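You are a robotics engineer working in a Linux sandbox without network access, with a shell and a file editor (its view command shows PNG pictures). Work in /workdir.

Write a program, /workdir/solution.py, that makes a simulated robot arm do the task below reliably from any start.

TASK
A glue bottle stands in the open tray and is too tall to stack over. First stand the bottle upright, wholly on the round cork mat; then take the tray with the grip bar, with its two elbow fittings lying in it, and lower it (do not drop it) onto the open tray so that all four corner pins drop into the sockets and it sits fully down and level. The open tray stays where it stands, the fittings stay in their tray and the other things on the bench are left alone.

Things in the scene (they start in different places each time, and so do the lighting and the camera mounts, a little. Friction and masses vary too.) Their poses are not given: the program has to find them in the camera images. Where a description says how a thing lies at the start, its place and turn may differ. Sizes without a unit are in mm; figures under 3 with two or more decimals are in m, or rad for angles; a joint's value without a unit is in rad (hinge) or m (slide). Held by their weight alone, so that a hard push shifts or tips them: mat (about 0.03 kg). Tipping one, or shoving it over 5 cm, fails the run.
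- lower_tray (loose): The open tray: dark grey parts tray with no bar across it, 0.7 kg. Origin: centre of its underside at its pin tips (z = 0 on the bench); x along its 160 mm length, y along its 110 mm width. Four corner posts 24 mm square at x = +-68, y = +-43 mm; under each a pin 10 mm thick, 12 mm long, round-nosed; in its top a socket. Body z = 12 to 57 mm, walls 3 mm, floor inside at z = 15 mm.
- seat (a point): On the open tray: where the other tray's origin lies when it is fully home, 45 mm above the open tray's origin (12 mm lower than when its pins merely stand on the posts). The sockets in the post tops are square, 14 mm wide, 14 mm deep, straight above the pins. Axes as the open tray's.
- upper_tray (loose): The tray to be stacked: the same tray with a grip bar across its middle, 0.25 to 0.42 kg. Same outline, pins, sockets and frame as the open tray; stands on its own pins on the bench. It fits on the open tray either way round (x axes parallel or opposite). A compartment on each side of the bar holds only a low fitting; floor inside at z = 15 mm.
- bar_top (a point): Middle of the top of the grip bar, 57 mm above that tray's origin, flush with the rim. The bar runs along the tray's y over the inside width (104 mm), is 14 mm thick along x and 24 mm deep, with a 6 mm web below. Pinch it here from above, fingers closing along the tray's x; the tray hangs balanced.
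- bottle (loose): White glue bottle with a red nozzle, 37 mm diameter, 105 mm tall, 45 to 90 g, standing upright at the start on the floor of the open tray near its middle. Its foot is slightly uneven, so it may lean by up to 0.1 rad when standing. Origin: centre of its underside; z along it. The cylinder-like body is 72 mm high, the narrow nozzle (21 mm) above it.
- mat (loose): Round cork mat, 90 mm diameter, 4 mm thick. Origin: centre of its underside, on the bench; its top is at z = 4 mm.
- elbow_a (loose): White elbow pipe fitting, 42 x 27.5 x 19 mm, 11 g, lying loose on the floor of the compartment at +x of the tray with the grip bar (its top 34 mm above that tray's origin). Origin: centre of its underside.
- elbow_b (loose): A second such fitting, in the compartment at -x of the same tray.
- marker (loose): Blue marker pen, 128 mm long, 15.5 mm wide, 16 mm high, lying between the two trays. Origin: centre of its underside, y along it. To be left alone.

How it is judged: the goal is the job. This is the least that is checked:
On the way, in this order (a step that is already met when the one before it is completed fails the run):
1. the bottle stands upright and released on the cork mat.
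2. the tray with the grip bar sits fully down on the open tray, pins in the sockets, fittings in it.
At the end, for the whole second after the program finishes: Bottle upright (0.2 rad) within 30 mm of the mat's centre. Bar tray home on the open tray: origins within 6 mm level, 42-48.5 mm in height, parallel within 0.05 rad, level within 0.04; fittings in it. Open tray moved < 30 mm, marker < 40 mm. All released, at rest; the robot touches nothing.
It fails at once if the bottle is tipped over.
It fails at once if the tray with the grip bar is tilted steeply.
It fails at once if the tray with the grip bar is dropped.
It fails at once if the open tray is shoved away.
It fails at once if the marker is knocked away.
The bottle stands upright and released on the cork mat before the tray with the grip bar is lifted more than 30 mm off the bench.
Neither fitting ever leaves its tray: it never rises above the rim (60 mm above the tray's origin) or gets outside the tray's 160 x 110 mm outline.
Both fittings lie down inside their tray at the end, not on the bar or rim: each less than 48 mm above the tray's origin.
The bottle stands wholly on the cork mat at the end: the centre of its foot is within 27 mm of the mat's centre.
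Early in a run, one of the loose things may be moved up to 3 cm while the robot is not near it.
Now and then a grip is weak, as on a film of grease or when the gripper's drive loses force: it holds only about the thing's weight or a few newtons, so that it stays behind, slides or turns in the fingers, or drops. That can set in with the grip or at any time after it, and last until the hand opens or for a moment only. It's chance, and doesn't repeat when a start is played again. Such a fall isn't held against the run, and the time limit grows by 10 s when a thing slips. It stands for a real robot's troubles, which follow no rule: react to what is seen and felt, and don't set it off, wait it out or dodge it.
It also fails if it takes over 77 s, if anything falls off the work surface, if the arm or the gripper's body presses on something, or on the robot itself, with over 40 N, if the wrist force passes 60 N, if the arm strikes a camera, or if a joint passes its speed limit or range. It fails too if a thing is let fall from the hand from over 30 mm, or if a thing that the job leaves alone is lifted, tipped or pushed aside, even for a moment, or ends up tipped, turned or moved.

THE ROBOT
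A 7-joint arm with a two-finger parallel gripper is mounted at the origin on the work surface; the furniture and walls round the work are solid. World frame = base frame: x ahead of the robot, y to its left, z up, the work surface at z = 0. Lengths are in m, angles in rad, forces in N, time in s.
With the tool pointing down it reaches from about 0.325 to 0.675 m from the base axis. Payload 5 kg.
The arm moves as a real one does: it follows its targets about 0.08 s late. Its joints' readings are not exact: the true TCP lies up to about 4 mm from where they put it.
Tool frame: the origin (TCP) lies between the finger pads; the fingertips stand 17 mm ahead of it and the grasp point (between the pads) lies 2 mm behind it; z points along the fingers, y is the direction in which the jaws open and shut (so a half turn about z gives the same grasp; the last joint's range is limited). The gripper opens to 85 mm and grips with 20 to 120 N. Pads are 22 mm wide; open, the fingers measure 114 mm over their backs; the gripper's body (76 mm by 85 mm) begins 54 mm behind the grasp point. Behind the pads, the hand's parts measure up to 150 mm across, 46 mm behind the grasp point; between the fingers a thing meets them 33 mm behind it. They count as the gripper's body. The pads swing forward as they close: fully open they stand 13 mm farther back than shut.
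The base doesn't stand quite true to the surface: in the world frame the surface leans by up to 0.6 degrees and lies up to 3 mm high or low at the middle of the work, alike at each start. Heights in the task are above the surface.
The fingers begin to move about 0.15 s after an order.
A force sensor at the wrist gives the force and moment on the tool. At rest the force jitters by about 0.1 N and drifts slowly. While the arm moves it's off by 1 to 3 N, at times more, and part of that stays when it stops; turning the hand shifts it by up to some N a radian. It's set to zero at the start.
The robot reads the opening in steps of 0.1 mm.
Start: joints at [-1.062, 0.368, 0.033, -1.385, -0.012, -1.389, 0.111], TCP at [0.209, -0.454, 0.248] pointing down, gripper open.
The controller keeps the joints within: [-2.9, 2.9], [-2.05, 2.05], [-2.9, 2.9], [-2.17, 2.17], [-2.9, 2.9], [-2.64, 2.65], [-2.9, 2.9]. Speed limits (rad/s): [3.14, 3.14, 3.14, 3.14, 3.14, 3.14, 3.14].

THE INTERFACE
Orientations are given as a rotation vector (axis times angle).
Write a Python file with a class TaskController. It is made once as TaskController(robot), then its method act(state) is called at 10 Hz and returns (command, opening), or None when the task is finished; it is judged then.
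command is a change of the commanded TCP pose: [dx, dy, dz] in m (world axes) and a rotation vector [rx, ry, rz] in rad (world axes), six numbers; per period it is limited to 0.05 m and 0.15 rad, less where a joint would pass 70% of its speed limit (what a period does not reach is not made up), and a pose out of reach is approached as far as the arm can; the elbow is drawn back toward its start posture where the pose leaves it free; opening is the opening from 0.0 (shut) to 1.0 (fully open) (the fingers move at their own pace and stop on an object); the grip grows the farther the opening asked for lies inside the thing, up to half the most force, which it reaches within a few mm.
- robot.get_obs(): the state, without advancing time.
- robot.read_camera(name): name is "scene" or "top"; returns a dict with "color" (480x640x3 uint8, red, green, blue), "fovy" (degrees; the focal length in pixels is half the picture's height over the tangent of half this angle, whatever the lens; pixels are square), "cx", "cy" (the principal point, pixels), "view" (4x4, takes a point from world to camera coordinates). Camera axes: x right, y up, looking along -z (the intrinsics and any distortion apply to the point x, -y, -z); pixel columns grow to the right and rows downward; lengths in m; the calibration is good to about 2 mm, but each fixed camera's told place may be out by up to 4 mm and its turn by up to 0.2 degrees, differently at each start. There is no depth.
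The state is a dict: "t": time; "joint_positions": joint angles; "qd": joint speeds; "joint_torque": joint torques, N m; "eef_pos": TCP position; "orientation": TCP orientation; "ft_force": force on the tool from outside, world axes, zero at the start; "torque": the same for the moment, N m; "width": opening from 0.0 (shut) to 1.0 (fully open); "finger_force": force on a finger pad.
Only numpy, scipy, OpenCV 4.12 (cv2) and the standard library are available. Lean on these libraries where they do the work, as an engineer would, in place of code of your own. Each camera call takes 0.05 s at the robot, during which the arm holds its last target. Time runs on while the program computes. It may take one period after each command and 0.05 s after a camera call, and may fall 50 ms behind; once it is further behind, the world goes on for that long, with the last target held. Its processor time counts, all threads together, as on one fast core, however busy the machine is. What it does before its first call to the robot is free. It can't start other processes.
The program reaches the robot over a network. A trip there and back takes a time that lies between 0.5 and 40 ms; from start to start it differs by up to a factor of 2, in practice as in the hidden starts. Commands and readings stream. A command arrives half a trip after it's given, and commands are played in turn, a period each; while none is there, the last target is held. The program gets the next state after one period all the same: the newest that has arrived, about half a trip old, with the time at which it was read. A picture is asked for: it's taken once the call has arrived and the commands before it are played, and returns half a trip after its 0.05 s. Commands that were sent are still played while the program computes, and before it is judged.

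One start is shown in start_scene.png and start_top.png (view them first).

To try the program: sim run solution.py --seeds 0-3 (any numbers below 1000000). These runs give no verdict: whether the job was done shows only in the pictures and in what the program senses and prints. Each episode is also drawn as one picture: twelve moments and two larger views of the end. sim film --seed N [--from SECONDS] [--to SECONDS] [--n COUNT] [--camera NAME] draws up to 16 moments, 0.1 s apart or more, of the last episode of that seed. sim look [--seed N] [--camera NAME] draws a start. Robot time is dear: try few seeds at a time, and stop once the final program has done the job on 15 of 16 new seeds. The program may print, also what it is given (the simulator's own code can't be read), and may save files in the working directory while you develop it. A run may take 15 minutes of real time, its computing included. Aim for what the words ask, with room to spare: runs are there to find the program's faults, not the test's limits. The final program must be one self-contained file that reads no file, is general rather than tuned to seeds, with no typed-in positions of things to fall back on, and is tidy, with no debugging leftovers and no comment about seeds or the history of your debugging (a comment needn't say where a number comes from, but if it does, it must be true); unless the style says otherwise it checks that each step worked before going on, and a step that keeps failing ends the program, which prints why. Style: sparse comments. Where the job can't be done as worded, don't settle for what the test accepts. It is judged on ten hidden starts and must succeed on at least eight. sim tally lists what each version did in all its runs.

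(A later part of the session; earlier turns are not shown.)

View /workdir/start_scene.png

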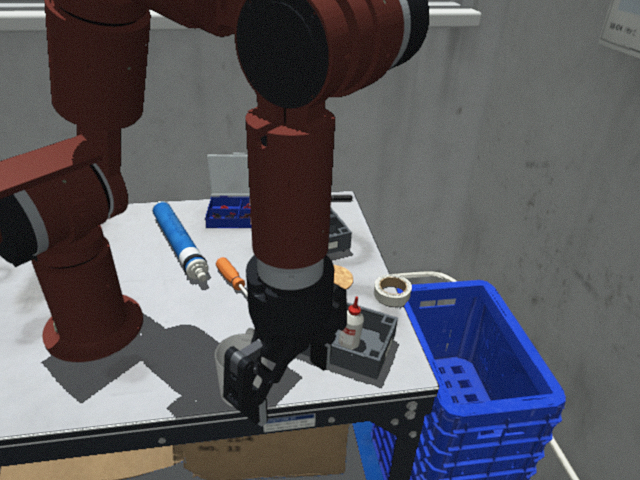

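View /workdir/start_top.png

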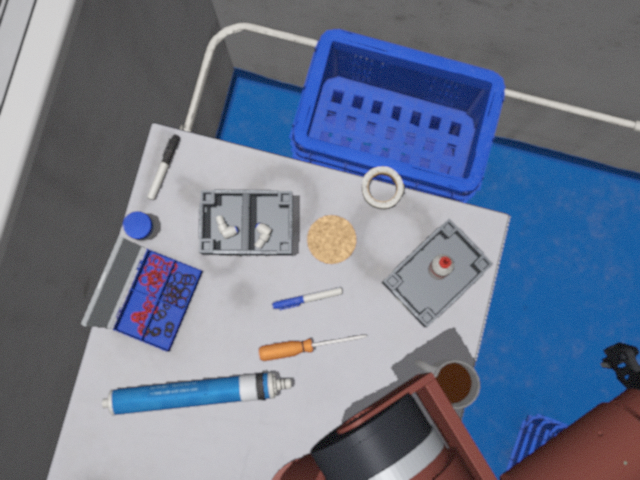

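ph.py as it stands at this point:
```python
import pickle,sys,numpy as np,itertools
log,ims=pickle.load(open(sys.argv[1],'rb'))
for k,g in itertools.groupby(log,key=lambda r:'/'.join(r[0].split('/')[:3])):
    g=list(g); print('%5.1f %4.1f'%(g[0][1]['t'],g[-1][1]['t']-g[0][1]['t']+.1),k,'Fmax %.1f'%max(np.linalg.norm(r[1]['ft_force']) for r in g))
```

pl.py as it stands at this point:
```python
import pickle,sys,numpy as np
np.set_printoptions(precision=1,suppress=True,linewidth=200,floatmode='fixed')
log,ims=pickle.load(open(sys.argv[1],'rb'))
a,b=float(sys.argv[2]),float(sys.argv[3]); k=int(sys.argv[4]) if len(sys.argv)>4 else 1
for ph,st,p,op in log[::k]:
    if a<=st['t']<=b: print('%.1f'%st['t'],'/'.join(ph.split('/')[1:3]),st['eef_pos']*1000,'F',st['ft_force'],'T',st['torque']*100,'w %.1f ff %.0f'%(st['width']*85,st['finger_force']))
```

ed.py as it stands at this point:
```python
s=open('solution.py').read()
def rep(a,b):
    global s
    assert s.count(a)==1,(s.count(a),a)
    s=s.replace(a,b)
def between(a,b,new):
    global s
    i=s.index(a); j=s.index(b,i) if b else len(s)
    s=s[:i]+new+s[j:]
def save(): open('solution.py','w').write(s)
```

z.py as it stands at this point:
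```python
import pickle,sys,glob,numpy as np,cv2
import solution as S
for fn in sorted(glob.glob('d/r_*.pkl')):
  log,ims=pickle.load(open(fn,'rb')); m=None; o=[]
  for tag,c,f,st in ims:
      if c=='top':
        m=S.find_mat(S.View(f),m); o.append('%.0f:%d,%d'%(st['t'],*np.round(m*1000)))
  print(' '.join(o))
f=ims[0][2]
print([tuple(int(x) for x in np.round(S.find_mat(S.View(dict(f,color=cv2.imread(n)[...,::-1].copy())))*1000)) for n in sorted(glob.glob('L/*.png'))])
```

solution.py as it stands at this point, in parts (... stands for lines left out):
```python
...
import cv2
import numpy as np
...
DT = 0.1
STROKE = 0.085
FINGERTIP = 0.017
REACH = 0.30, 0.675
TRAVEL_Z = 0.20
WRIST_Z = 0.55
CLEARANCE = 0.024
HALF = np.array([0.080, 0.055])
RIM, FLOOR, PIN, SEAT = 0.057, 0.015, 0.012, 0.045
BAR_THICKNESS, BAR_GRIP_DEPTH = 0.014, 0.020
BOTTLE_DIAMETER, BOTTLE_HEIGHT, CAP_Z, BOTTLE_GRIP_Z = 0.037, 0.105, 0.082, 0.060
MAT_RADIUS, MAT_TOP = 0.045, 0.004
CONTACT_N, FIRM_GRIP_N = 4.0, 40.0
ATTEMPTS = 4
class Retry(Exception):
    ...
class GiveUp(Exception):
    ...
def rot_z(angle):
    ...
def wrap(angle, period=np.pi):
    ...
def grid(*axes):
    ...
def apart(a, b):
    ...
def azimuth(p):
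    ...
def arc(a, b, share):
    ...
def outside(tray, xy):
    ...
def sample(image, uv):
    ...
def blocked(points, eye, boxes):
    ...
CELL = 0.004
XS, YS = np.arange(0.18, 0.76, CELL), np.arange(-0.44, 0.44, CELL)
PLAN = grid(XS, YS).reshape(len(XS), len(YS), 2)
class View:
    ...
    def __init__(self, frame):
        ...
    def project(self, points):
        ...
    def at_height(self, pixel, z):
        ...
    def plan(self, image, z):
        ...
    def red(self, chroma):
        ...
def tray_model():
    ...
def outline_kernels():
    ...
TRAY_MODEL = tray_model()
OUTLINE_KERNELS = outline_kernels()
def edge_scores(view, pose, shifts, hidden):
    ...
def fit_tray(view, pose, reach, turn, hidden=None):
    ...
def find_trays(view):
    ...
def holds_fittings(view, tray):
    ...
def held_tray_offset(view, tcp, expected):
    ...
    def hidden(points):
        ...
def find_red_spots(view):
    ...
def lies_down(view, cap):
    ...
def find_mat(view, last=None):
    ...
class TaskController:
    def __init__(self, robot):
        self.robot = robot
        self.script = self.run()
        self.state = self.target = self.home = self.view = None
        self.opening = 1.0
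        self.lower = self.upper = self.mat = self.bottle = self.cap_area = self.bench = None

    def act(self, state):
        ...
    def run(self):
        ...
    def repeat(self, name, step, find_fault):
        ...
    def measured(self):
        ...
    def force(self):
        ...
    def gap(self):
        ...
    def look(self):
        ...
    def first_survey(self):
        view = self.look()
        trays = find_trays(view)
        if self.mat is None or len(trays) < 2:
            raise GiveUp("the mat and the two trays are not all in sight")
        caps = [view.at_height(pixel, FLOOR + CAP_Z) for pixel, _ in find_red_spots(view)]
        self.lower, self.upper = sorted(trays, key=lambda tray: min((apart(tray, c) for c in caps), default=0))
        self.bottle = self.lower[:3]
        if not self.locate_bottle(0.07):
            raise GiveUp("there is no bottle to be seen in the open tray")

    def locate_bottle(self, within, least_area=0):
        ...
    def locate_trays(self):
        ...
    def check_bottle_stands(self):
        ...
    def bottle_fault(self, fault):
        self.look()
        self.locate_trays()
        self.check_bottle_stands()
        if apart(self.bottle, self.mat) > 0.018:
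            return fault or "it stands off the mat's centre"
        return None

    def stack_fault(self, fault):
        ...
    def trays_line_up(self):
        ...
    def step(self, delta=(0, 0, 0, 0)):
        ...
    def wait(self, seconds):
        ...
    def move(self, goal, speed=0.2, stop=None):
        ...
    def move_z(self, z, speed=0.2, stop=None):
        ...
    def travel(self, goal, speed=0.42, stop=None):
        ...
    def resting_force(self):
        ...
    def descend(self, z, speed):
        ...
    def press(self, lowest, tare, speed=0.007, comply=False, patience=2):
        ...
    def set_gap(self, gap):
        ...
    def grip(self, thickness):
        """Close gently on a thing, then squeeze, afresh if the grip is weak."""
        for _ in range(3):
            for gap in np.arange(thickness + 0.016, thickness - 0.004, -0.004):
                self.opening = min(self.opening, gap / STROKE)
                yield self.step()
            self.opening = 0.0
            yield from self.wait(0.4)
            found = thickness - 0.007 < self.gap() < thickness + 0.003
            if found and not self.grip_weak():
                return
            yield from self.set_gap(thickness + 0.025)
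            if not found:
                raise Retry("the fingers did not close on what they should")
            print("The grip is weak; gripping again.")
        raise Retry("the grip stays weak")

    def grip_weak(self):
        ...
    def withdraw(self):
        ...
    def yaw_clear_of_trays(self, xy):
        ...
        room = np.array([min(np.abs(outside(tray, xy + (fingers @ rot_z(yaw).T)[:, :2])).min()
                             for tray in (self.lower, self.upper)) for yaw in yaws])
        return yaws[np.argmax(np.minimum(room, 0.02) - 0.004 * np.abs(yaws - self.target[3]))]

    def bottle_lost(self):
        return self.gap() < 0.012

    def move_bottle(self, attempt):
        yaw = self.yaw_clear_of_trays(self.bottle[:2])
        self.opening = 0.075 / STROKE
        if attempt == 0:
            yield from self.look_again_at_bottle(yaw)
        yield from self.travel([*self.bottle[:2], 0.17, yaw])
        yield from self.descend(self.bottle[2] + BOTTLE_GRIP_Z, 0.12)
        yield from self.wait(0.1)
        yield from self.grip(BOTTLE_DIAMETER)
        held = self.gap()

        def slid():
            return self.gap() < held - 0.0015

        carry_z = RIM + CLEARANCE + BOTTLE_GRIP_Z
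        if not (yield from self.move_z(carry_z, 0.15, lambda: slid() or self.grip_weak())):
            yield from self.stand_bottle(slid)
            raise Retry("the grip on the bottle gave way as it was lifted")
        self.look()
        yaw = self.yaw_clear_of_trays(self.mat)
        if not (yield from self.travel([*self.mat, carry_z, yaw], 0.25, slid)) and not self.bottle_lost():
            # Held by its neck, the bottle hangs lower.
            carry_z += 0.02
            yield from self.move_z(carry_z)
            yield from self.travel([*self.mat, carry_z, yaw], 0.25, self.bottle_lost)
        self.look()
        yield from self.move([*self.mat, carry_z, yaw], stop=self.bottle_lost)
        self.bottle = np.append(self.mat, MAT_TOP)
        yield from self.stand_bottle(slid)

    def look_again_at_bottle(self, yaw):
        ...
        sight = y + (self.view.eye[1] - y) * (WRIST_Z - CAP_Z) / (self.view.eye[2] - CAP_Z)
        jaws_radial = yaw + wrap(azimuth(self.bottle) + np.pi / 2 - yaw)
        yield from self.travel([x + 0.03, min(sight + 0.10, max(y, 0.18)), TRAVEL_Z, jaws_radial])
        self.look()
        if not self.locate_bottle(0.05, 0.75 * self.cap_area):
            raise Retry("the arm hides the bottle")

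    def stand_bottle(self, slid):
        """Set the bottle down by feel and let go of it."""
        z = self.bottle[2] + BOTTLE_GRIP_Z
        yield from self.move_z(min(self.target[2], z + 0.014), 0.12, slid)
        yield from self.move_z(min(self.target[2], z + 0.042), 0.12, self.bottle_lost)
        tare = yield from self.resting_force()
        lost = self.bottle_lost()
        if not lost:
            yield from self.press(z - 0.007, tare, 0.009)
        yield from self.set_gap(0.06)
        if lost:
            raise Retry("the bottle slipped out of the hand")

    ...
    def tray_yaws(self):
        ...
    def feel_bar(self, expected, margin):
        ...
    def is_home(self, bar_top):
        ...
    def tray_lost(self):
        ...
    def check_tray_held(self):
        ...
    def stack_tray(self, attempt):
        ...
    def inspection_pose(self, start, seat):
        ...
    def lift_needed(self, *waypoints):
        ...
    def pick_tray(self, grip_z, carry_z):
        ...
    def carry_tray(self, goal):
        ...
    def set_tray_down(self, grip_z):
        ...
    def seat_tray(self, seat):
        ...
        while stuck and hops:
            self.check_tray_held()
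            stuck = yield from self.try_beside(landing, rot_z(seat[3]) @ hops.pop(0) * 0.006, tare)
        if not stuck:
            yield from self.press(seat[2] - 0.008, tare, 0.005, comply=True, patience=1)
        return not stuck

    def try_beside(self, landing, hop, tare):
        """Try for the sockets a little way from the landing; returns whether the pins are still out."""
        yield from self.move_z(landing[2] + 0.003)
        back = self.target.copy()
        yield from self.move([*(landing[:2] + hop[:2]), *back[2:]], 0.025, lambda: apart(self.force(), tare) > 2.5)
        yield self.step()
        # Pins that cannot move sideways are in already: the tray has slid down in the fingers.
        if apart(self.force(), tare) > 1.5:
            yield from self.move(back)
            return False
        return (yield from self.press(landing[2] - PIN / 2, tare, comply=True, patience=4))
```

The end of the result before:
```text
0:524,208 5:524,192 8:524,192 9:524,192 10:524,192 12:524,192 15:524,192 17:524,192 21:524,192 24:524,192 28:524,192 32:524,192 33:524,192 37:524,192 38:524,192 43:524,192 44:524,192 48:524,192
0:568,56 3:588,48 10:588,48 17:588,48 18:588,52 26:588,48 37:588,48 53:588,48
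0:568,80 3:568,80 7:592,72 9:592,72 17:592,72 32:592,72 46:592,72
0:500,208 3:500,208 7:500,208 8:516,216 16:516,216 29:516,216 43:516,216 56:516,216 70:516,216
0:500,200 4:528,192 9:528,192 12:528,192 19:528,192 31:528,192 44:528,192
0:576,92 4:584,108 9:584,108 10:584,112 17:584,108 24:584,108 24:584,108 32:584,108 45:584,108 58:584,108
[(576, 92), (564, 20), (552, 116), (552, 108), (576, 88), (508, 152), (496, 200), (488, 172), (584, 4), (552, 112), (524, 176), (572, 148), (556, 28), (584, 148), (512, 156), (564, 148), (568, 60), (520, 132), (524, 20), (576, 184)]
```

```bash
cd /workdir; cat > inj.txt <<'E'
_B2=TaskController
class TaskController(_B2):
    n=0
    def seat_tray(s,seat):
        if MODE in 'AB' and not s.n:
            s.n=1
            seat=seat.copy(); seat[:3]+=rot_z(seat[3])@([0.0085,-0.003,0] if MODE=='A' else [0.003,0.005,0])
            yield from s.carry_tray([*seat[:2],s.target[2],seat[3]])
        return (yield from super().seat_tray(seat))
    def carry_tray(s,goal):
        if MODE=='C' and not s.n:
            s.n=1
            yield from super().carry_tray(s.target+[-0.01,0.02,0,0.3])
            yield from s.set_tray_down(s.bench+RIM-0.003)
            raise Retry('injected')
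        yield from super().carry_tray(goal)
E
for m in A B C; do (cat solution.py wrap.txt; echo "MODE='$m'"; cat inj.txt) > dev$m.py; done
sim run devA.py --seeds 101 | grep -v ' look '; sim run devB.py --seeds 102| grep -v ' look '; sim run devC.py --seeds 109| grep -v ' look '
```

```text
seed 101: ran (44.28 s, 0.95 s of it while the program computed)
  peaks (forces smoothed over 0.04 s; joint_speed as a share of its limit): {'wrist_N': 18.23, 'joint_speed': 0.52}
  printed:
    first [ 0.4173 -0.1493  0.      0.0407] [ 0.4296  0.11    0.     -0.0593] [ 0.3925 -0.1457  0.015 ] 114
    grip None 34.2 58.88843924199762
    trays [ 0.417  -0.1493  0.      0.0407] [ 0.4296  0.11    0.     -0.0593]
    bar top 0.0543
    grip None 12.5 58.65708768367767
    held [ 0.4355  0.0845  0.1847 -1.5301] [ 0.4355  0.0845  0.1334 -3.1009] [-1.   1.7]
    seat True [ 0.4153 -0.1596  0.0963 -1.5301] [ 3.1225  6.8491  1.7165 -0.0036]
    bar top 0.1012
    trays [ 0.417  -0.1493  0.      0.0407] [ 0.4166 -0.149   0.045   0.0459]
    Done: the bottle stands on the mat and the tray is home.
    d/r_2192718568.pkl
seed 101 drawn, picture: /workdir/pics/film_11_101.png
1 run
seed 102: ran (76.3 s, 1.94 s of it while the program computed)
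  peaks (forces smoothed over 0.04 s; joint_speed as a share of its limit): {'wrist_N': 15.29, 'joint_speed': 0.32}
  printed:
    first [0.4574 0.0666 0.     2.4686] [ 0.4653 -0.2054  0.      2.8983] [0.4695 0.0623 0.015 ] 92
    grip None 33.7 51.05979467276484
    trays [0.459  0.0653 0.     2.4723] [ 0.4653 -0.2054  0.      2.902 ]
    Trying to stand the bottle on the mat: the grip on the bottle gave way as it was lifted.
    grip None 33.7 54.086336377076805
    trays [0.4577 0.0663 0.     2.4686] [ 0.4653 -0.2057  0.      2.8983]
    bar top 0.0567
    grip None 12.5 58.568013310432434
    held [0.4514 0.0411 0.1353 0.898 ] [ 0.4514  0.0411  0.0816 -0.6728] [-1.  -0.3]
    seat True [0.4567 0.0721 0.0987 0.8978] [-0.8922 -0.3588  9.7143  0.4681]
    bar top 0.1111
    trays [0.4577 0.0663 0.     2.4686] [0.4531 0.0715 0.045  2.4693]
    Trying to stack the trays: the tray is not fully down.
    bar top 0.1110
    grip None 12.5 58.514869809150696
    held [0.4511 0.0412 0.135  0.8978] [ 0.4511  0.0412  0.0813 -0.673 ] [0.3 0.7]
    seat True [0.4574 0.0656 0.0987 0.8978] [ 1.692  -0.8217 -1.9571 -0.1045]
    bar top 0.0996
    trays [0.4577 0.0663 0.     2.4686] [0.4573 0.065  0.045  2.476 ]
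    Done: the bottle stands on the mat and the tray is home.
    d/r_2193657111.pkl
seed 102 drawn, picture: /workdir/pics/film_12_102.png
1 run
seed 109: ran (65.16 s, 1.47 s of it while the program computed)
  peaks (forces smoothed over 0.04 s; joint_speed as a share of its limit): {'wrist_N': 15.47, 'joint_speed': 0.53}
  printed:
    first [ 0.4017 -0.2143  0.     -0.0148] [0.418  0.1293 0.     0.    ] [ 0.4177 -0.2128  0.015 ] 115
    grip None 34.1 59.39872950417339
    trays [ 0.402  -0.2143  0.     -0.0111] [0.418  0.1293 0.     0.    ]
    bar top 0.0542
    grip None 12.5 58.58880043029785
    The grip on the bar does not hold; setting the tray down to grip again.
    grip None 12.5 58.44362497329712
    trays [ 0.4017 -0.2143  0.     -0.0148] [0.405  0.1406 0.     0.3099]
    Trying to stack the trays: injected.
    bar top 0.0631
    grip None 12.3 58.51460516452789
    held [ 0.4185  0.1067  0.1859 -1.5852] [ 0.4185  0.1067  0.1346 -3.156 ] [-4.4  6.4]
    seat True [ 0.4061 -0.2207  0.0962 -1.5856] [-0.1432  0.2832 13.224   0.4001]
    bar top 0.1018
    trays [ 0.4017 -0.2143  0.     -0.0148] [ 0.4015 -0.2115  0.045  -0.0111]
    Done: the bottle stands on the mat and the tray is home.
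    d/r_2195094877.pkl
seed 109 drawn, picture: /workdir/pics/film_13_109.png
1 run
```

```bash
cd /workdir; python3 ph.py d/r_2193657111.pkl | head -50; python3 pl.py d/r_2193657111.pkl 6.5 10.5; python3 pl.py d/r_2193657111.pkl 42.3 46.5; echo; python3 ph.py d/r_2192718568.pkl | grep -A3 seat_tray
```

View /workdir/pics/film_13_109.png

```text
  0.0  4.0 move_bottle/look_again_at_bottle/travel Fmax 1.5
  4.0  1.5 move_bottle/travel/move Fmax 0.9
  5.5  0.3 move_bottle/travel/wait Fmax 0.4
  5.8  1.2 move_bottle/descend/move_z Fmax 0.8
  7.0  0.1 move_bottle/wait Fmax 0.2
  7.1  0.9 move_bottle/grip/grip Fmax 9.8
  8.0  0.1 move_bottle/move_z/move Fmax 1.3
  8.1  0.2 move_bottle/stand_bottle/move_z Fmax 0.3
  8.3  0.4 move_bottle/stand_bottle/resting_force Fmax 0.2
  8.7  1.2 move_bottle/stand_bottle/press Fmax 0.6
  9.9  0.4 move_bottle/stand_bottle/set_gap Fmax 0.5
 10.3  0.8 withdraw/move_z/move Fmax 1.1
 11.1  2.1 withdraw/travel/move Fmax 1.9
 13.2  0.3 withdraw/travel/wait Fmax 1.0
 13.5  2.8 move_bottle/travel/move Fmax 1.7
 16.3  0.3 move_bottle/travel/wait Fmax 0.6
 16.6  1.2 move_bottle/descend/move_z Fmax 0.7
 17.8  0.1 move_bottle/wait Fmax 0.3
 17.9  0.9 move_bottle/grip/grip Fmax 7.6
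 18.8  0.7 move_bottle/move_z/move Fmax 2.9
 19.5  0.8 move_bottle/travel/move Fmax 1.5
 20.3  0.3 move_bottle/travel/wait Fmax 0.8
 20.6  0.1 move_bottle/move Fmax 0.6
 20.7  0.9 move_bottle/stand_bottle/move_z Fmax 1.1
 21.6  0.4 move_bottle/stand_bottle/resting_force Fmax 0.7
 22.0  1.9 move_bottle/stand_bottle/press Fmax 15.6
 23.9  0.4 move_bottle/stand_bottle/set_gap Fmax 14.6
 24.3  0.8 withdraw/move_z/move Fmax 1.7
 25.1  2.5 withdraw/travel/move Fmax 1.3
 27.6  0.3 withdraw/travel/wait Fmax 0.8
 27.9  3.4 stack_tray/travel/move Fmax 1.0
 31.3  0.3 stack_tray/travel/wait Fmax 0.6
 31.6  2.8 stack_tray/feel_bar/feel_bar Fmax 9.6
 34.4  0.5 stack_tray/pick_tray/set_gap Fmax 0.3
 34.9  1.0 stack_tray/pick_tray/descend Fmax 0.5
 35.9  0.4 stack_tray/pick_tray/resting_force Fmax 0.3
 36.3  0.9 stack_tray/pick_tray/grip Fmax 2.4
 37.2  0.2 stack_tray/pick_tray/move_z Fmax 2.7
 37.4  0.2 stack_tray/pick_tray/wait Fmax 4.6
 37.6  0.8 stack_tray/pick_tray/move_z Fmax 4.8
 38.4  2.6 stack_tray/carry_tray/carry_tray Fmax 4.3
 41.0  0.5 stack_tray/seat_tray/carry_tray Fmax 4.1
 41.5  3.5 stack_tray/seat_tray/seat_tray Fmax 9.3
 45.0  0.4 stack_tray/set_gap Fmax 3.4
 45.4  0.4 stack_tray/move_z/move Fmax 1.1
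 45.8  2.3 stack_tray/feel_bar/feel_bar Fmax 8.1
 48.1  0.6 withdraw/move_z/move Fmax 5.7
 48.7  2.4 withdraw/travel/move Fmax 1.6
 51.1  0.3 withdraw/travel/wait Fmax 0.5
 51.4  2.9 stack_tray/travel/move Fmax 1.9
6.6 descend/move_z [470.3  60.6 109.1] F [ 0.1 -0.2  0.2] T [ 0.3  1.2 -0.1] w 74.9 ff 0
6.7 descend/move_z [470.3  60.6  98.2] F [0.2 0.5 0.3] T [-0.2 -1.0  0.1] w 74.9 ff 0
6.8 descend/move_z [470.3  60.6  88.8] F [-0.3  0.7  0.3] T [ 0.2 -0.5 -0.6] w 74.9 ff 0
6.9 descend/move_z [470.3  60.6  81.4] F [-0.1 -0.2  0.5] T [-0.3 -0.2 -0.4] w 74.9 ff 0
7.0 wait [470.3  60.6  76.9] F [-0.1  0.2 -0.1] T [ 1.0 -0.9  0.1] w 74.9 ff 0
7.1 grip/grip [470.4  60.6  75.3] F [0.3 0.1 0.0] T [ 0.3 -1.1 -0.9] w 74.9 ff 0
7.2 grip/grip [470.2  60.6  75.1] F [0.0 0.1 0.2] T [-0.2 -1.3  0.1] w 74.9 ff 0
7.3 grip/grip [470.0  60.5  75.1] F [0.1 0.1 0.1] T [-0.2 -0.3 -0.0] w 70.5 ff 0
7.4 grip/grip [469.8  60.5  74.9] F [0.1 0.1 0.2] T [ 0.7 -0.4 -0.5] w 56.1 ff 0
7.5 grip/grip [469.6  60.4  74.8] F [0.1 0.1 0.1] T [-0.2 -0.5 -0.1] w 45.5 ff 0
7.6 grip/grip [469.4  60.4  74.7] F [0.0 0.1 0.2] T [ 0.4 -1.3 -0.2] w 41.5 ff 0
7.7 grip/grip [469.8  60.5  74.8] F [0.1 0.2 0.0] T [ 1.1 -1.3 -0.1] w 37.5 ff 0
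7.8 grip/grip [470.3  60.6  75.1] F [-0.9  1.4  9.6] T [27.6 27.3  2.0] w 34.0 ff 59
7.9 grip/grip [470.5  60.7  75.4] F [-1.3  0.5  3.6] T [ 7.7 28.5  0.2] w 33.8 ff 59
8.0 move_z/move [470.5  60.6  75.3] F [ 0.4 -0.3  1.2] T [-10.1  -8.9   0.1] w 33.7 ff 51
8.1 stand_bottle/move_z [470.7  60.6  75.4] F [ 0.3 -0.1 -0.2] T [-1.4 -3.6  0.1] w 35.4 ff 4
8.2 stand_bottle/move_z [470.1  60.6  76.4] F [0.1 0.1 0.1] T [-0.7 -0.8  0.6] w 35.6 ff 1
8.3 stand_bottle/resting_force [470.3  60.6  77.0] F [0.0 0.2 0.0] T [ 0.5 -0.7  0.6] w 35.6 ff 1
8.4 stand_bottle/resting_force [470.2  60.6  77.6] F [ 0.2  0.1 -0.1] T [ 0.9 -0.1  0.7] w 35.5 ff 1
8.5 stand_bottle/resting_force [470.2  60.6  78.1] F [-0.0 -0.1 -0.1] T [-0.5 -0.5  0.4] w 35.5 ff 1
8.6 stand_bottle/resting_force [470.4  60.6  78.5] F [-0.0 -0.0 -0.1] T [ 0.1 -0.8  1.0] w 35.5 ff 1
8.7 stand_bottle/press [470.4  60.6  78.7] F [-0.0  0.1 -0.1] T [0.8 0.2 0.5] w 35.5 ff 1
8.8 stand_bottle/press [470.4  60.6  78.7] F [-0.0 -0.0 -0.1] T [ 0.6 -0.5 -0.2] w 35.5 ff 1
8.9 stand_bottle/press [470.3  60.6  78.8] F [ 0.0  0.1 -0.1] T [ 0.1 -0.9  0.8] w 35.5 ff 1
9.0 stand_bottle/press [471.0  60.8  78.8] F [-0.0  0.1  0.1] T [ 1.8  0.8 -0.6] w 35.5 ff 1
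9.1 stand_bottle/press [471.8  61.0  78.4] F [0.2 0.2 0.3] T [3.1 2.3 0.3] w 35.5 ff 1
9.2 stand_bottle/press [472.0  61.0  77.1] F [-0.2  0.0  0.2] T [4.1 1.1 0.5] w 35.5 ff 2
9.3 stand_bottle/press [471.4  60.9  75.4] F [-0.2  0.0  0.6] T [ 2.5  1.8 -0.3] w 35.6 ff 1
9.4 stand_bottle/press [470.9  60.7  73.9] F [-0.0  0.1  0.2] T [ 0.4 -0.3 -0.3] w 35.6 ff 1
9.5 stand_bottle/press [470.7  60.7  72.8] F [ 0.1 -0.1  0.2] T [-0.4 -0.9 -0.8] w 35.6 ff 1
9.6 stand_bottle/press [470.6  60.7  71.7] F [0.0 0.2 0.2] T [-0.8 -1.0 -0.7] w 35.6 ff 1
9.7 stand_bottle/press [470.5  60.6  70.7] F [0.2 0.0 0.4] T [-2.5 -2.5 -0.1] w 35.6 ff 1
9.8 stand_bottle/press [470.5  60.6  69.8] F [0.0 0.0 0.3] T [-2.7 -1.2 -0.1] w 35.8 ff 1
9.9 stand_bottle/set_gap [470.5  60.6  68.8] F [ 0.1 -0.1  0.3] T [-3.8 -2.1  0.1] w 35.8 ff 1
10.0 stand_bottle/set_gap [470.4  60.6  68.1] F [0.1 0.1 0.2] T [-4.1 -2.7  0.1] w 35.8 ff 1
10.1 stand_bottle/set_gap [470.3  60.6  68.0] F [-0.1  0.3  0.4] T [0.2 0.0 0.1] w 40.4 ff 0
10.2 stand_bottle/set_gap [470.3  60.6  68.0] F [-0.1  0.3  0.2] T [1.6 0.1 0.5] w 55.0 ff 0
10.3 move_z/move [470.2  60.6  67.9] F [0.1 0.2 0.1] T [ 0.1 -0.3 -0.1] w 59.9 ff 0
10.4 move_z/move [470.0  60.5  67.9] F [ 0.5  0.3 -0.2] T [ 0.0 -3.3  0.1] w 60.1 ff 0
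10.5 move_z/move [467.8  60.0  73.2] F [-0.3  0.1 -0.8] T [-1.1  2.1 -0.8] w 60.1 ff 0
42.4 seat_tray/seat_tray [457.1  71.9 128.1] F [-0.0 -0.2 -4.0] T [ 1.6 -1.4 -1.3] w 12.3 ff 58
42.5 seat_tray/seat_tray [456.8  71.9 126.5] F [-0.4 -0.1 -4.1] T [ 1.8  0.3 -0.4] w 12.3 ff 58
42.6 seat_tray/seat_tray [456.8  71.9 125.1] F [-0.1  0.0 -3.9] T [ 2.8 -1.3  0.5] w 12.3 ff 58
42.7 seat_tray/seat_tray [456.8  71.9 123.7] F [-0.4 -0.2 -4.0] T [ 1.4 -1.0  0.1] w 12.3 ff 58
42.8 seat_tray/seat_tray [456.7  71.9 122.3] F [-0.4 -0.1 -4.1] T [ 1.4 -1.1  0.8] w 12.3 ff 58
42.9 seat_tray/seat_tray [456.7  71.9 120.9] F [-0.3 -0.1 -4.1] T [ 2.2 -1.1 -0.1] w 12.3 ff 58
43.0 seat_tray/seat_tray [456.7  71.9 119.4] F [-0.2  0.1 -3.9] T [ 1.7 -1.4  0.4] w 12.3 ff 58
43.1 seat_tray/seat_tray [456.7  71.9 118.0] F [-0.2 -0.0 -3.9] T [ 2.4 -1.4  0.0] w 12.3 ff 58
43.2 seat_tray/seat_tray [456.7  71.9 116.6] F [-0.2 -0.2 -3.8] T [ 1.5 -1.7 -0.0] w 12.3 ff 58
43.3 seat_tray/seat_tray [456.7  71.9 115.2] F [-0.1  0.0 -3.9] T [ 1.5 -1.2  0.3] w 12.3 ff 58
43.4 seat_tray/seat_tray [456.7  72.0 113.8] F [-0.1  0.2 -3.9] T [ 1.5 -2.1  0.1] w 12.3 ff 58
43.5 seat_tray/seat_tray [456.7  71.9 112.6] F [-0.1 -0.0 -4.0] T [ 0.8 -1.8 -1.0] w 12.3 ff 58
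43.6 seat_tray/seat_tray [456.7  71.9 111.8] F [-0.2  0.1 -4.1] T [ 1.3 -1.6  0.1] w 12.3 ff 58
43.7 seat_tray/seat_tray [456.7  72.0 111.2] F [-0.1  0.1 -3.9] T [ 1.5 -0.6  0.4] w 12.3 ff 58
43.8 seat_tray/seat_tray [456.7  72.0 110.5] F [-0.2  0.0 -4.0] T [ 1.3 -1.8  0.2] w 12.3 ff 58
43.9 seat_tray/seat_tray [456.7  72.0 109.8] F [ 0.0 -0.1 -4.1] T [ 1.4 -1.3  0.3] w 12.3 ff 58
44.0 seat_tray/seat_tray [456.7  71.9 109.1] F [-0.3 -0.0 -3.3] T [ 1.1 -4.4  0.3] w 12.3 ff 59
44.1 seat_tray/seat_tray [456.8  71.9 108.5] F [-1.0  0.2  0.8] T [ 3.0  6.4 -0.4] w 12.3 ff 59
44.2 seat_tray/seat_tray [456.9  72.0 108.2] F [-1.5  0.3  4.4] T [ 3.3 18.0 -1.4] w 12.3 ff 59
44.3 seat_tray/seat_tray [456.8  71.9 108.1] F [-0.7  0.2  7.0] T [ 3.1  2.4 -0.6] w 12.3 ff 60
44.4 seat_tray/seat_tray [456.7  71.9 107.9] F [-0.1  0.4  9.3] T [  7.4 -12.4  -0.5] w 12.3 ff 60
44.5 seat_tray/seat_tray [456.6  71.9 107.9] F [0.1 0.6 8.8] T [ 11.0 -11.6  -0.2] w 12.3 ff 60
44.6 seat_tray/seat_tray [456.6  71.9 107.9] F [0.2 0.3 8.6] T [  5.6 -18.7  -1.1] w 12.3 ff 60
44.7 seat_tray/seat_tray [456.5  71.9 108.0] F [2.5 0.6 8.1] T [ 12.9 -63.4  -0.2] w 12.3 ff 60
44.8 seat_tray/seat_tray [456.2  71.8 108.1] F [4.0 0.8 5.3] T [ 19.1 -98.7  -0.6] w 12.3 ff 60
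44.9 seat_tray/seat_tray [456.1  71.8 108.2] F [3.9 1.0 4.8] T [  23.6 -100.5    0.1] w 12.3 ff 60
45.0 set_gap [455.8  71.7 108.4] F [ 3.0 -0.0  1.6] T [  4.7 -85.9   0.8] w 12.3 ff 59
45.1 set_gap [455.4  71.8 108.9] F [ 0.7 -0.1 -2.3] T [ -4.8 -34.0  -0.8] w 12.3 ff 59
45.2 set_gap [455.5  72.0 109.4] F [-0.4  0.1 -0.0] T [ 1.0  1.7 -0.3] w 17.1 ff 0
45.3 set_gap [456.0  72.1 110.2] F [-0.2 -0.0  0.0] T [ 0.6 -0.2 -0.4] w 31.9 ff 0
45.4 move_z/move [456.4  72.1 110.6] F [-0.1 -0.2  0.1] T [ 0.8 -0.5  0.7] w 35.9 ff 0
45.5 move_z/move [456.2  72.1 111.7] F [-0.1  0.1 -0.6] T [ 0.5 -0.3 -0.2] w 36.1 ff 0
45.6 move_z/move [456.0  72.2 117.3] F [-0.3  0.5 -0.9] T [0.0 0.2 0.5] w 36.1 ff 0
45.7 move_z/move [456.4  72.5 127.6] F [-0.6 -0.1  0.1] T [ 0.4 -0.4  0.3] w 36.1 ff 0
45.8 feel_bar/feel_bar [457.1  72.9 137.2] F [-0.3  0.2  0.2] T [-1.0 -1.6 -0.7] w 36.1 ff 0
45.9 feel_bar/feel_bar [457.2  73.0 141.3] F [-0.1 -0.4  0.3] T [ 0.0 -0.3  0.2] w 36.1 ff 0
46.0 feel_bar/feel_bar [457.0  73.0 141.4] F [-0.1  0.1 -0.1] T [-0.0  0.3  0.5] w 31.3 ff 0
46.1 feel_bar/feel_bar [457.0  72.9 141.4] F [-0.2  0.1 -0.1] T [-0.1 -0.2  0.4] w 16.6 ff 0
46.2 feel_bar/feel_bar [457.1  72.7 141.4] F [-0.3  0.1 -0.1] T [ 1.0 -0.4  0.6] w 1.7 ff 0
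46.3 feel_bar/feel_bar [457.1  72.5 141.4] F [-0.2  0.1  0.0] T [ 0.6 -0.8 -0.0] w 0.0 ff 0
46.4 feel_bar/feel_bar [457.5  72.6 139.4] F [-0.2  0.1  0.2] T [ 0.8 -0.8  0.0] w 0.0 ff 0
46.5 feel_bar/feel_bar [456.8  72.3 135.7] F [-0.1  0.1 -0.3] T [ 0.2 -0.1  0.9] w 0.0 ff 0

 29.4  0.5 stack_tray/seat_tray/carry_tray Fmax 3.8
 29.9  6.3 stack_tray/seat_tray/seat_tray Fmax 18.2
 36.2  0.4 stack_tray/set_gap Fmax 12.5
 36.6  0.4 stack_tray/move_z/move Fmax 1.4
 37.0  3.4 stack_tray/feel_bar/feel_bar Fmax 12.2
```

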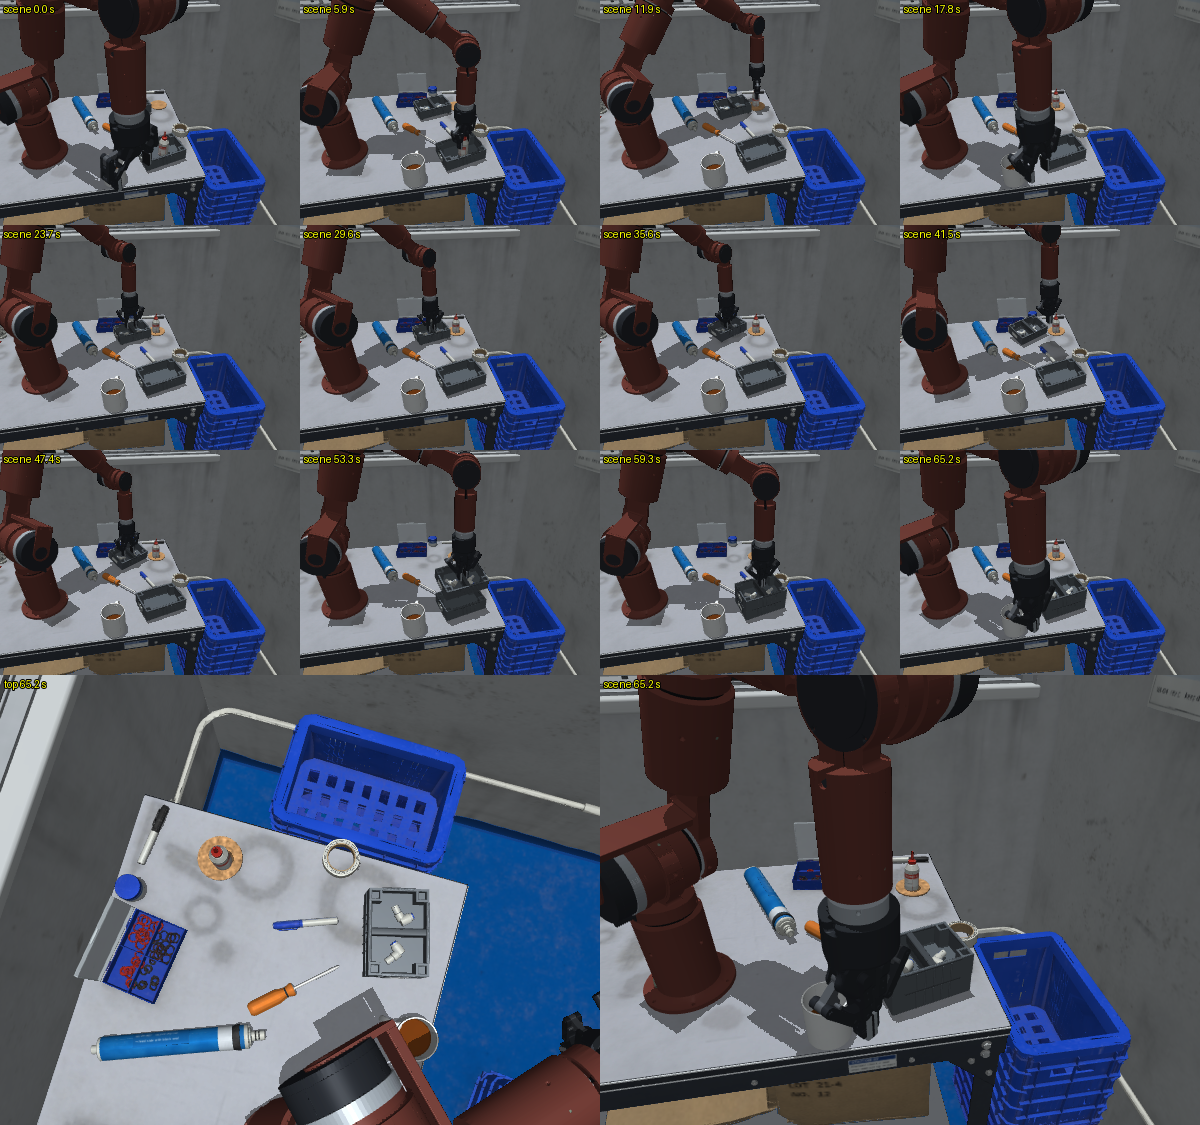

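```bash
cd /workdir; python3 - <<'E'
from ed import *
between("    def try_beside(",None,'''    def try_beside(self, landing, hop, tare):
        """Try for the sockets a little way from the landing; returns whether the pins are still out."""
        yield from self.move_z(landing[2] + 0.005)
        for _ in range(8):
            yield self.step()
            if self.measured()[2] > landing[2] + 0.003:
                break
        back = self.target.copy()
        yield from self.move([*(landing[:2] + hop[:2]), *back[2:]], 0.025, lambda: apart(self.force(), tare) > 2.5)
        yield from self.wait(0.2)
        # Pins that cannot move sideways are in already: the tray has slid down in the fingers.
        if apart(self.force(), tare) > 1.2:
            yield from self.move(back)
            return False
        return (yield from self.press(landing[2] - PIN / 2, tare, 0.009, comply=True, patience=4))
''')
between("        yield from self.descend(self.bottle[2] + BOTTLE_GRIP_Z","        self.look()\n        yaw = self.yaw_clear_of_trays(self.mat)",'''        carry_z = RIM + CLEARANCE + BOTTLE_GRIP_Z
        yield from self.pick_bottle(carry_z)
''')
rep('''    def move_bottle(self''','''    def bottle_slid(self):
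        return self.gap() < self.gripped_gap - 0.0015

    def move_bottle(self''')
rep("0.25, slid)) and not","0.25, self.bottle_slid)) and not self.bottle_lost():\n#X")
rep("\n#X self.bottle_lost():","")
rep("        yield from self.stand_bottle(slid)\n","        yield from self.stand_bottle()\n")
rep('''    def stand_bottle(self, slid):''','''    def pick_bottle(self, carry_z):
        for _ in range(3):
            yield from self.descend(self.bottle[2] + BOTTLE_GRIP_Z, 0.12)
            yield from self.wait(0.1)
            yield from self.grip(BOTTLE_DIAMETER)
            if (yield from self.move_z(carry_z, 0.15, lambda: self.bottle_slid() or self.grip_weak())):
                return
            print("The grip on the bottle does not hold; setting it down to grip again.")
            yield from self.stand_bottle()
        raise Retry("the bottle does not come up with the hand")

    def stand_bottle(self):''')
rep("0.12, slid)","0.12, self.bottle_slid)")
rep('''            if found and not self.grip_weak():
                return''','''            if found and not self.grip_weak():
                self.gripped_gap = self.gap()
                return''')
rep("        self.opening = 1.0\n","        self.opening, self.gripped_gap = 1.0, None\n")
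save()
E
sed -n '/# The bottle/,/# The trays/p' solution.py
cat > z.py <<'E'
import pickle,sys,glob,numpy as np,cv2
import solution as S
np.set_printoptions(precision=1,suppress=True,linewidth=200)
for fn in sorted(glob.glob('d/r_219*.pkl')):
  log,ims=pickle.load(open(fn,'rb'))
  for tag,c,f,st in ims:
      if st['eef_pos'][1]<-.44:
        print('%.0f'%st['t'],[t[[0,1,3]]*1000 for t in sorted(S.find_trays(S.View(f)),key=lambda t:t[1])])
E
python3 z.py; (cat solution.py wrap.txt; echo "MODE='B'"; cat inj.txt) > devB.py; sim run devB.py --seeds 102| grep -v ' look '
```

```text
    # The bottle

    def yaw_clear_of_trays(self, xy):
        """A hand yaw that keeps the fingers away from the trays' walls."""
        yaws = azimuth(xy) + np.linspace(-1.8, 1.8, 37)
        fingers = grid([-0.015, 0.015], [-0.05, -0.03, 0.03, 0.05], [0])
        room = np.array([min(np.abs(outside(tray, xy + (fingers @ rot_z(yaw).T)[:, :2])).min()
                             for tray in (self.lower, self.upper)) for yaw in yaws])
        return yaws[np.argmax(np.minimum(room, 0.02) - 0.004 * np.abs(yaws - self.target[3]))]

    def bottle_lost(self):
        return self.gap() < 0.012

    def bottle_slid(self):
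        return self.gap() < self.gripped_gap - 0.0015

    def move_bottle(self, attempt):
        yaw = self.yaw_clear_of_trays(self.bottle[:2])
        self.opening = 0.075 / STROKE
        if attempt == 0:
            yield from self.look_again_at_bottle(yaw)
        yield from self.travel([*self.bottle[:2], 0.17, yaw])
        carry_z = RIM + CLEARANCE + BOTTLE_GRIP_Z
        yield from self.pick_bottle(carry_z)
        self.look()
        yaw = self.yaw_clear_of_trays(self.mat)
        if not (yield from self.travel([*self.mat, carry_z, yaw], 0.25, self.bottle_slid)) and not self.bottle_lost():
            # Held by its neck, the bottle hangs lower.
            carry_z += 0.02
            yield from self.move_z(carry_z)
            yield from self.travel([*self.mat, carry_z, yaw], 0.25, self.bottle_lost)
        self.look()
        yield from self.move([*self.mat, carry_z, yaw], stop=self.bottle_lost)
        self.bottle = np.append(self.mat, MAT_TOP)
        yield from self.stand_bottle()

    def look_again_at_bottle(self, yaw):
        """Check on the bottle from close by, with the wrist to the left of the camera's line of sight."""
        x, y, _ = self.bottle
        sight = y + (self.view.eye[1] - y) * (WRIST_Z - CAP_Z) / (self.view.eye[2] - CAP_Z)
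        jaws_radial = yaw + wrap(azimuth(self.bottle) + np.pi / 2 - yaw)
        yield from self.travel([x + 0.03, min(sight + 0.10, max(y, 0.18)), TRAVEL_Z, jaws_radial])
        self.look()
        if not self.locate_bottle(0.05, 0.75 * self.cap_area):
            raise Retry("the arm hides the bottle")

    def pick_bottle(self, carry_z):
        for _ in range(3):
            yield from self.descend(self.bottle[2] + BOTTLE_GRIP_Z, 0.12)
            yield from self.wait(0.1)
            yield from self.grip(BOTTLE_DIAMETER)
            if (yield from self.move_z(carry_z, 0.15, lambda: self.bottle_slid() or self.grip_weak())):
                return
            print("The grip on the bottle does not hold; setting it down to grip again.")
            yield from self.stand_bottle()
        raise Retry("the bottle does not come up with the hand")

    def stand_bottle(self):
        """Set the bottle down by feel and let go of it."""
        z = self.bottle[2] + BOTTLE_GRIP_Z
        yield from self.move_z(min(self.target[2], z + 0.014), 0.12, self.bottle_slid)
        yield from self.move_z(min(self.target[2], z + 0.042), 0.12, self.bottle_lost)
        tare = yield from self.resting_force()
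        lost = self.bottle_lost()
        if not lost:
            yield from self.press(z - 0.007, tare, 0.009)
        yield from self.set_gap(0.06)
        if lost:
            raise Retry("the bottle slipped out of the hand")

    # The trays
0 [array([ 417.3, -149.3,   40.7]), array([429.6, 110. , -59.3])]
16 [array([ 417. , -149.3,   40.7]), array([429.6, 110. , -59.3])]
43 [array([ 423.7, -152.7,   37. ])]
0 [array([ 465.3, -205.4, 2898.3]), array([ 457.4,   66.6, 2468.6])]
13 [array([ 465.3, -205.4, 2902. ]), array([ 459. ,   65.3, 2472.3])]
28 [array([ 465.3, -205.7, 2898.3]), array([ 457.7,   66.3, 2468.6])]
51 [array([ 459. ,   73.7, 2476. ])]
75 [array([ 462.3,   66.7, 2476. ])]
0 [array([ 401.7, -214.3,  -14.8]), array([418. , 129.3,   0. ])]
17 [array([ 402. , -214.3,  -11.1]), array([418. , 129.3,   0. ])]
39 [array([ 401.7, -214.3,  -14.8]), array([405. , 140.6, 309.9])]
63 [array([ 409. , -217.3,  -11.1])]
seed 102: ran (49.44 s, 1.18 s of it while the program computed)
  peaks (forces smoothed over 0.04 s; joint_speed as a share of its limit): {'wrist_N': 24.01, 'joint_speed': 0.32}
  printed:
    first [0.4574 0.0666 0.     2.4686] [ 0.4653 -0.2054  0.      2.8983] [0.4695 0.0623 0.015 ] 92
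    grip None 33.8 59.4857957912609
    trays [0.4577 0.0663 0.     2.4686] [ 0.4653 -0.2057  0.      2.8983]
    bar top 0.0567
    grip None 12.5 58.570733070373535
    held [0.4514 0.0411 0.1353 0.898 ] [ 0.4514  0.0411  0.0816 -0.6728] [-1.  -0.3]
    seat True [0.4567 0.0721 0.0987 0.8978] [ 3.9482 -3.972  -1.9196  0.6383]
    bar top 0.0996
    trays [0.4577 0.0663 0.     2.4686] [0.4575 0.0666 0.045  2.4738]
    Done: the bottle stands on the mat and the tray is home.
    d/r_2196668641.pkl
seed 102 drawn, picture: /workdir/pics/film_14_102.png
1 run
```

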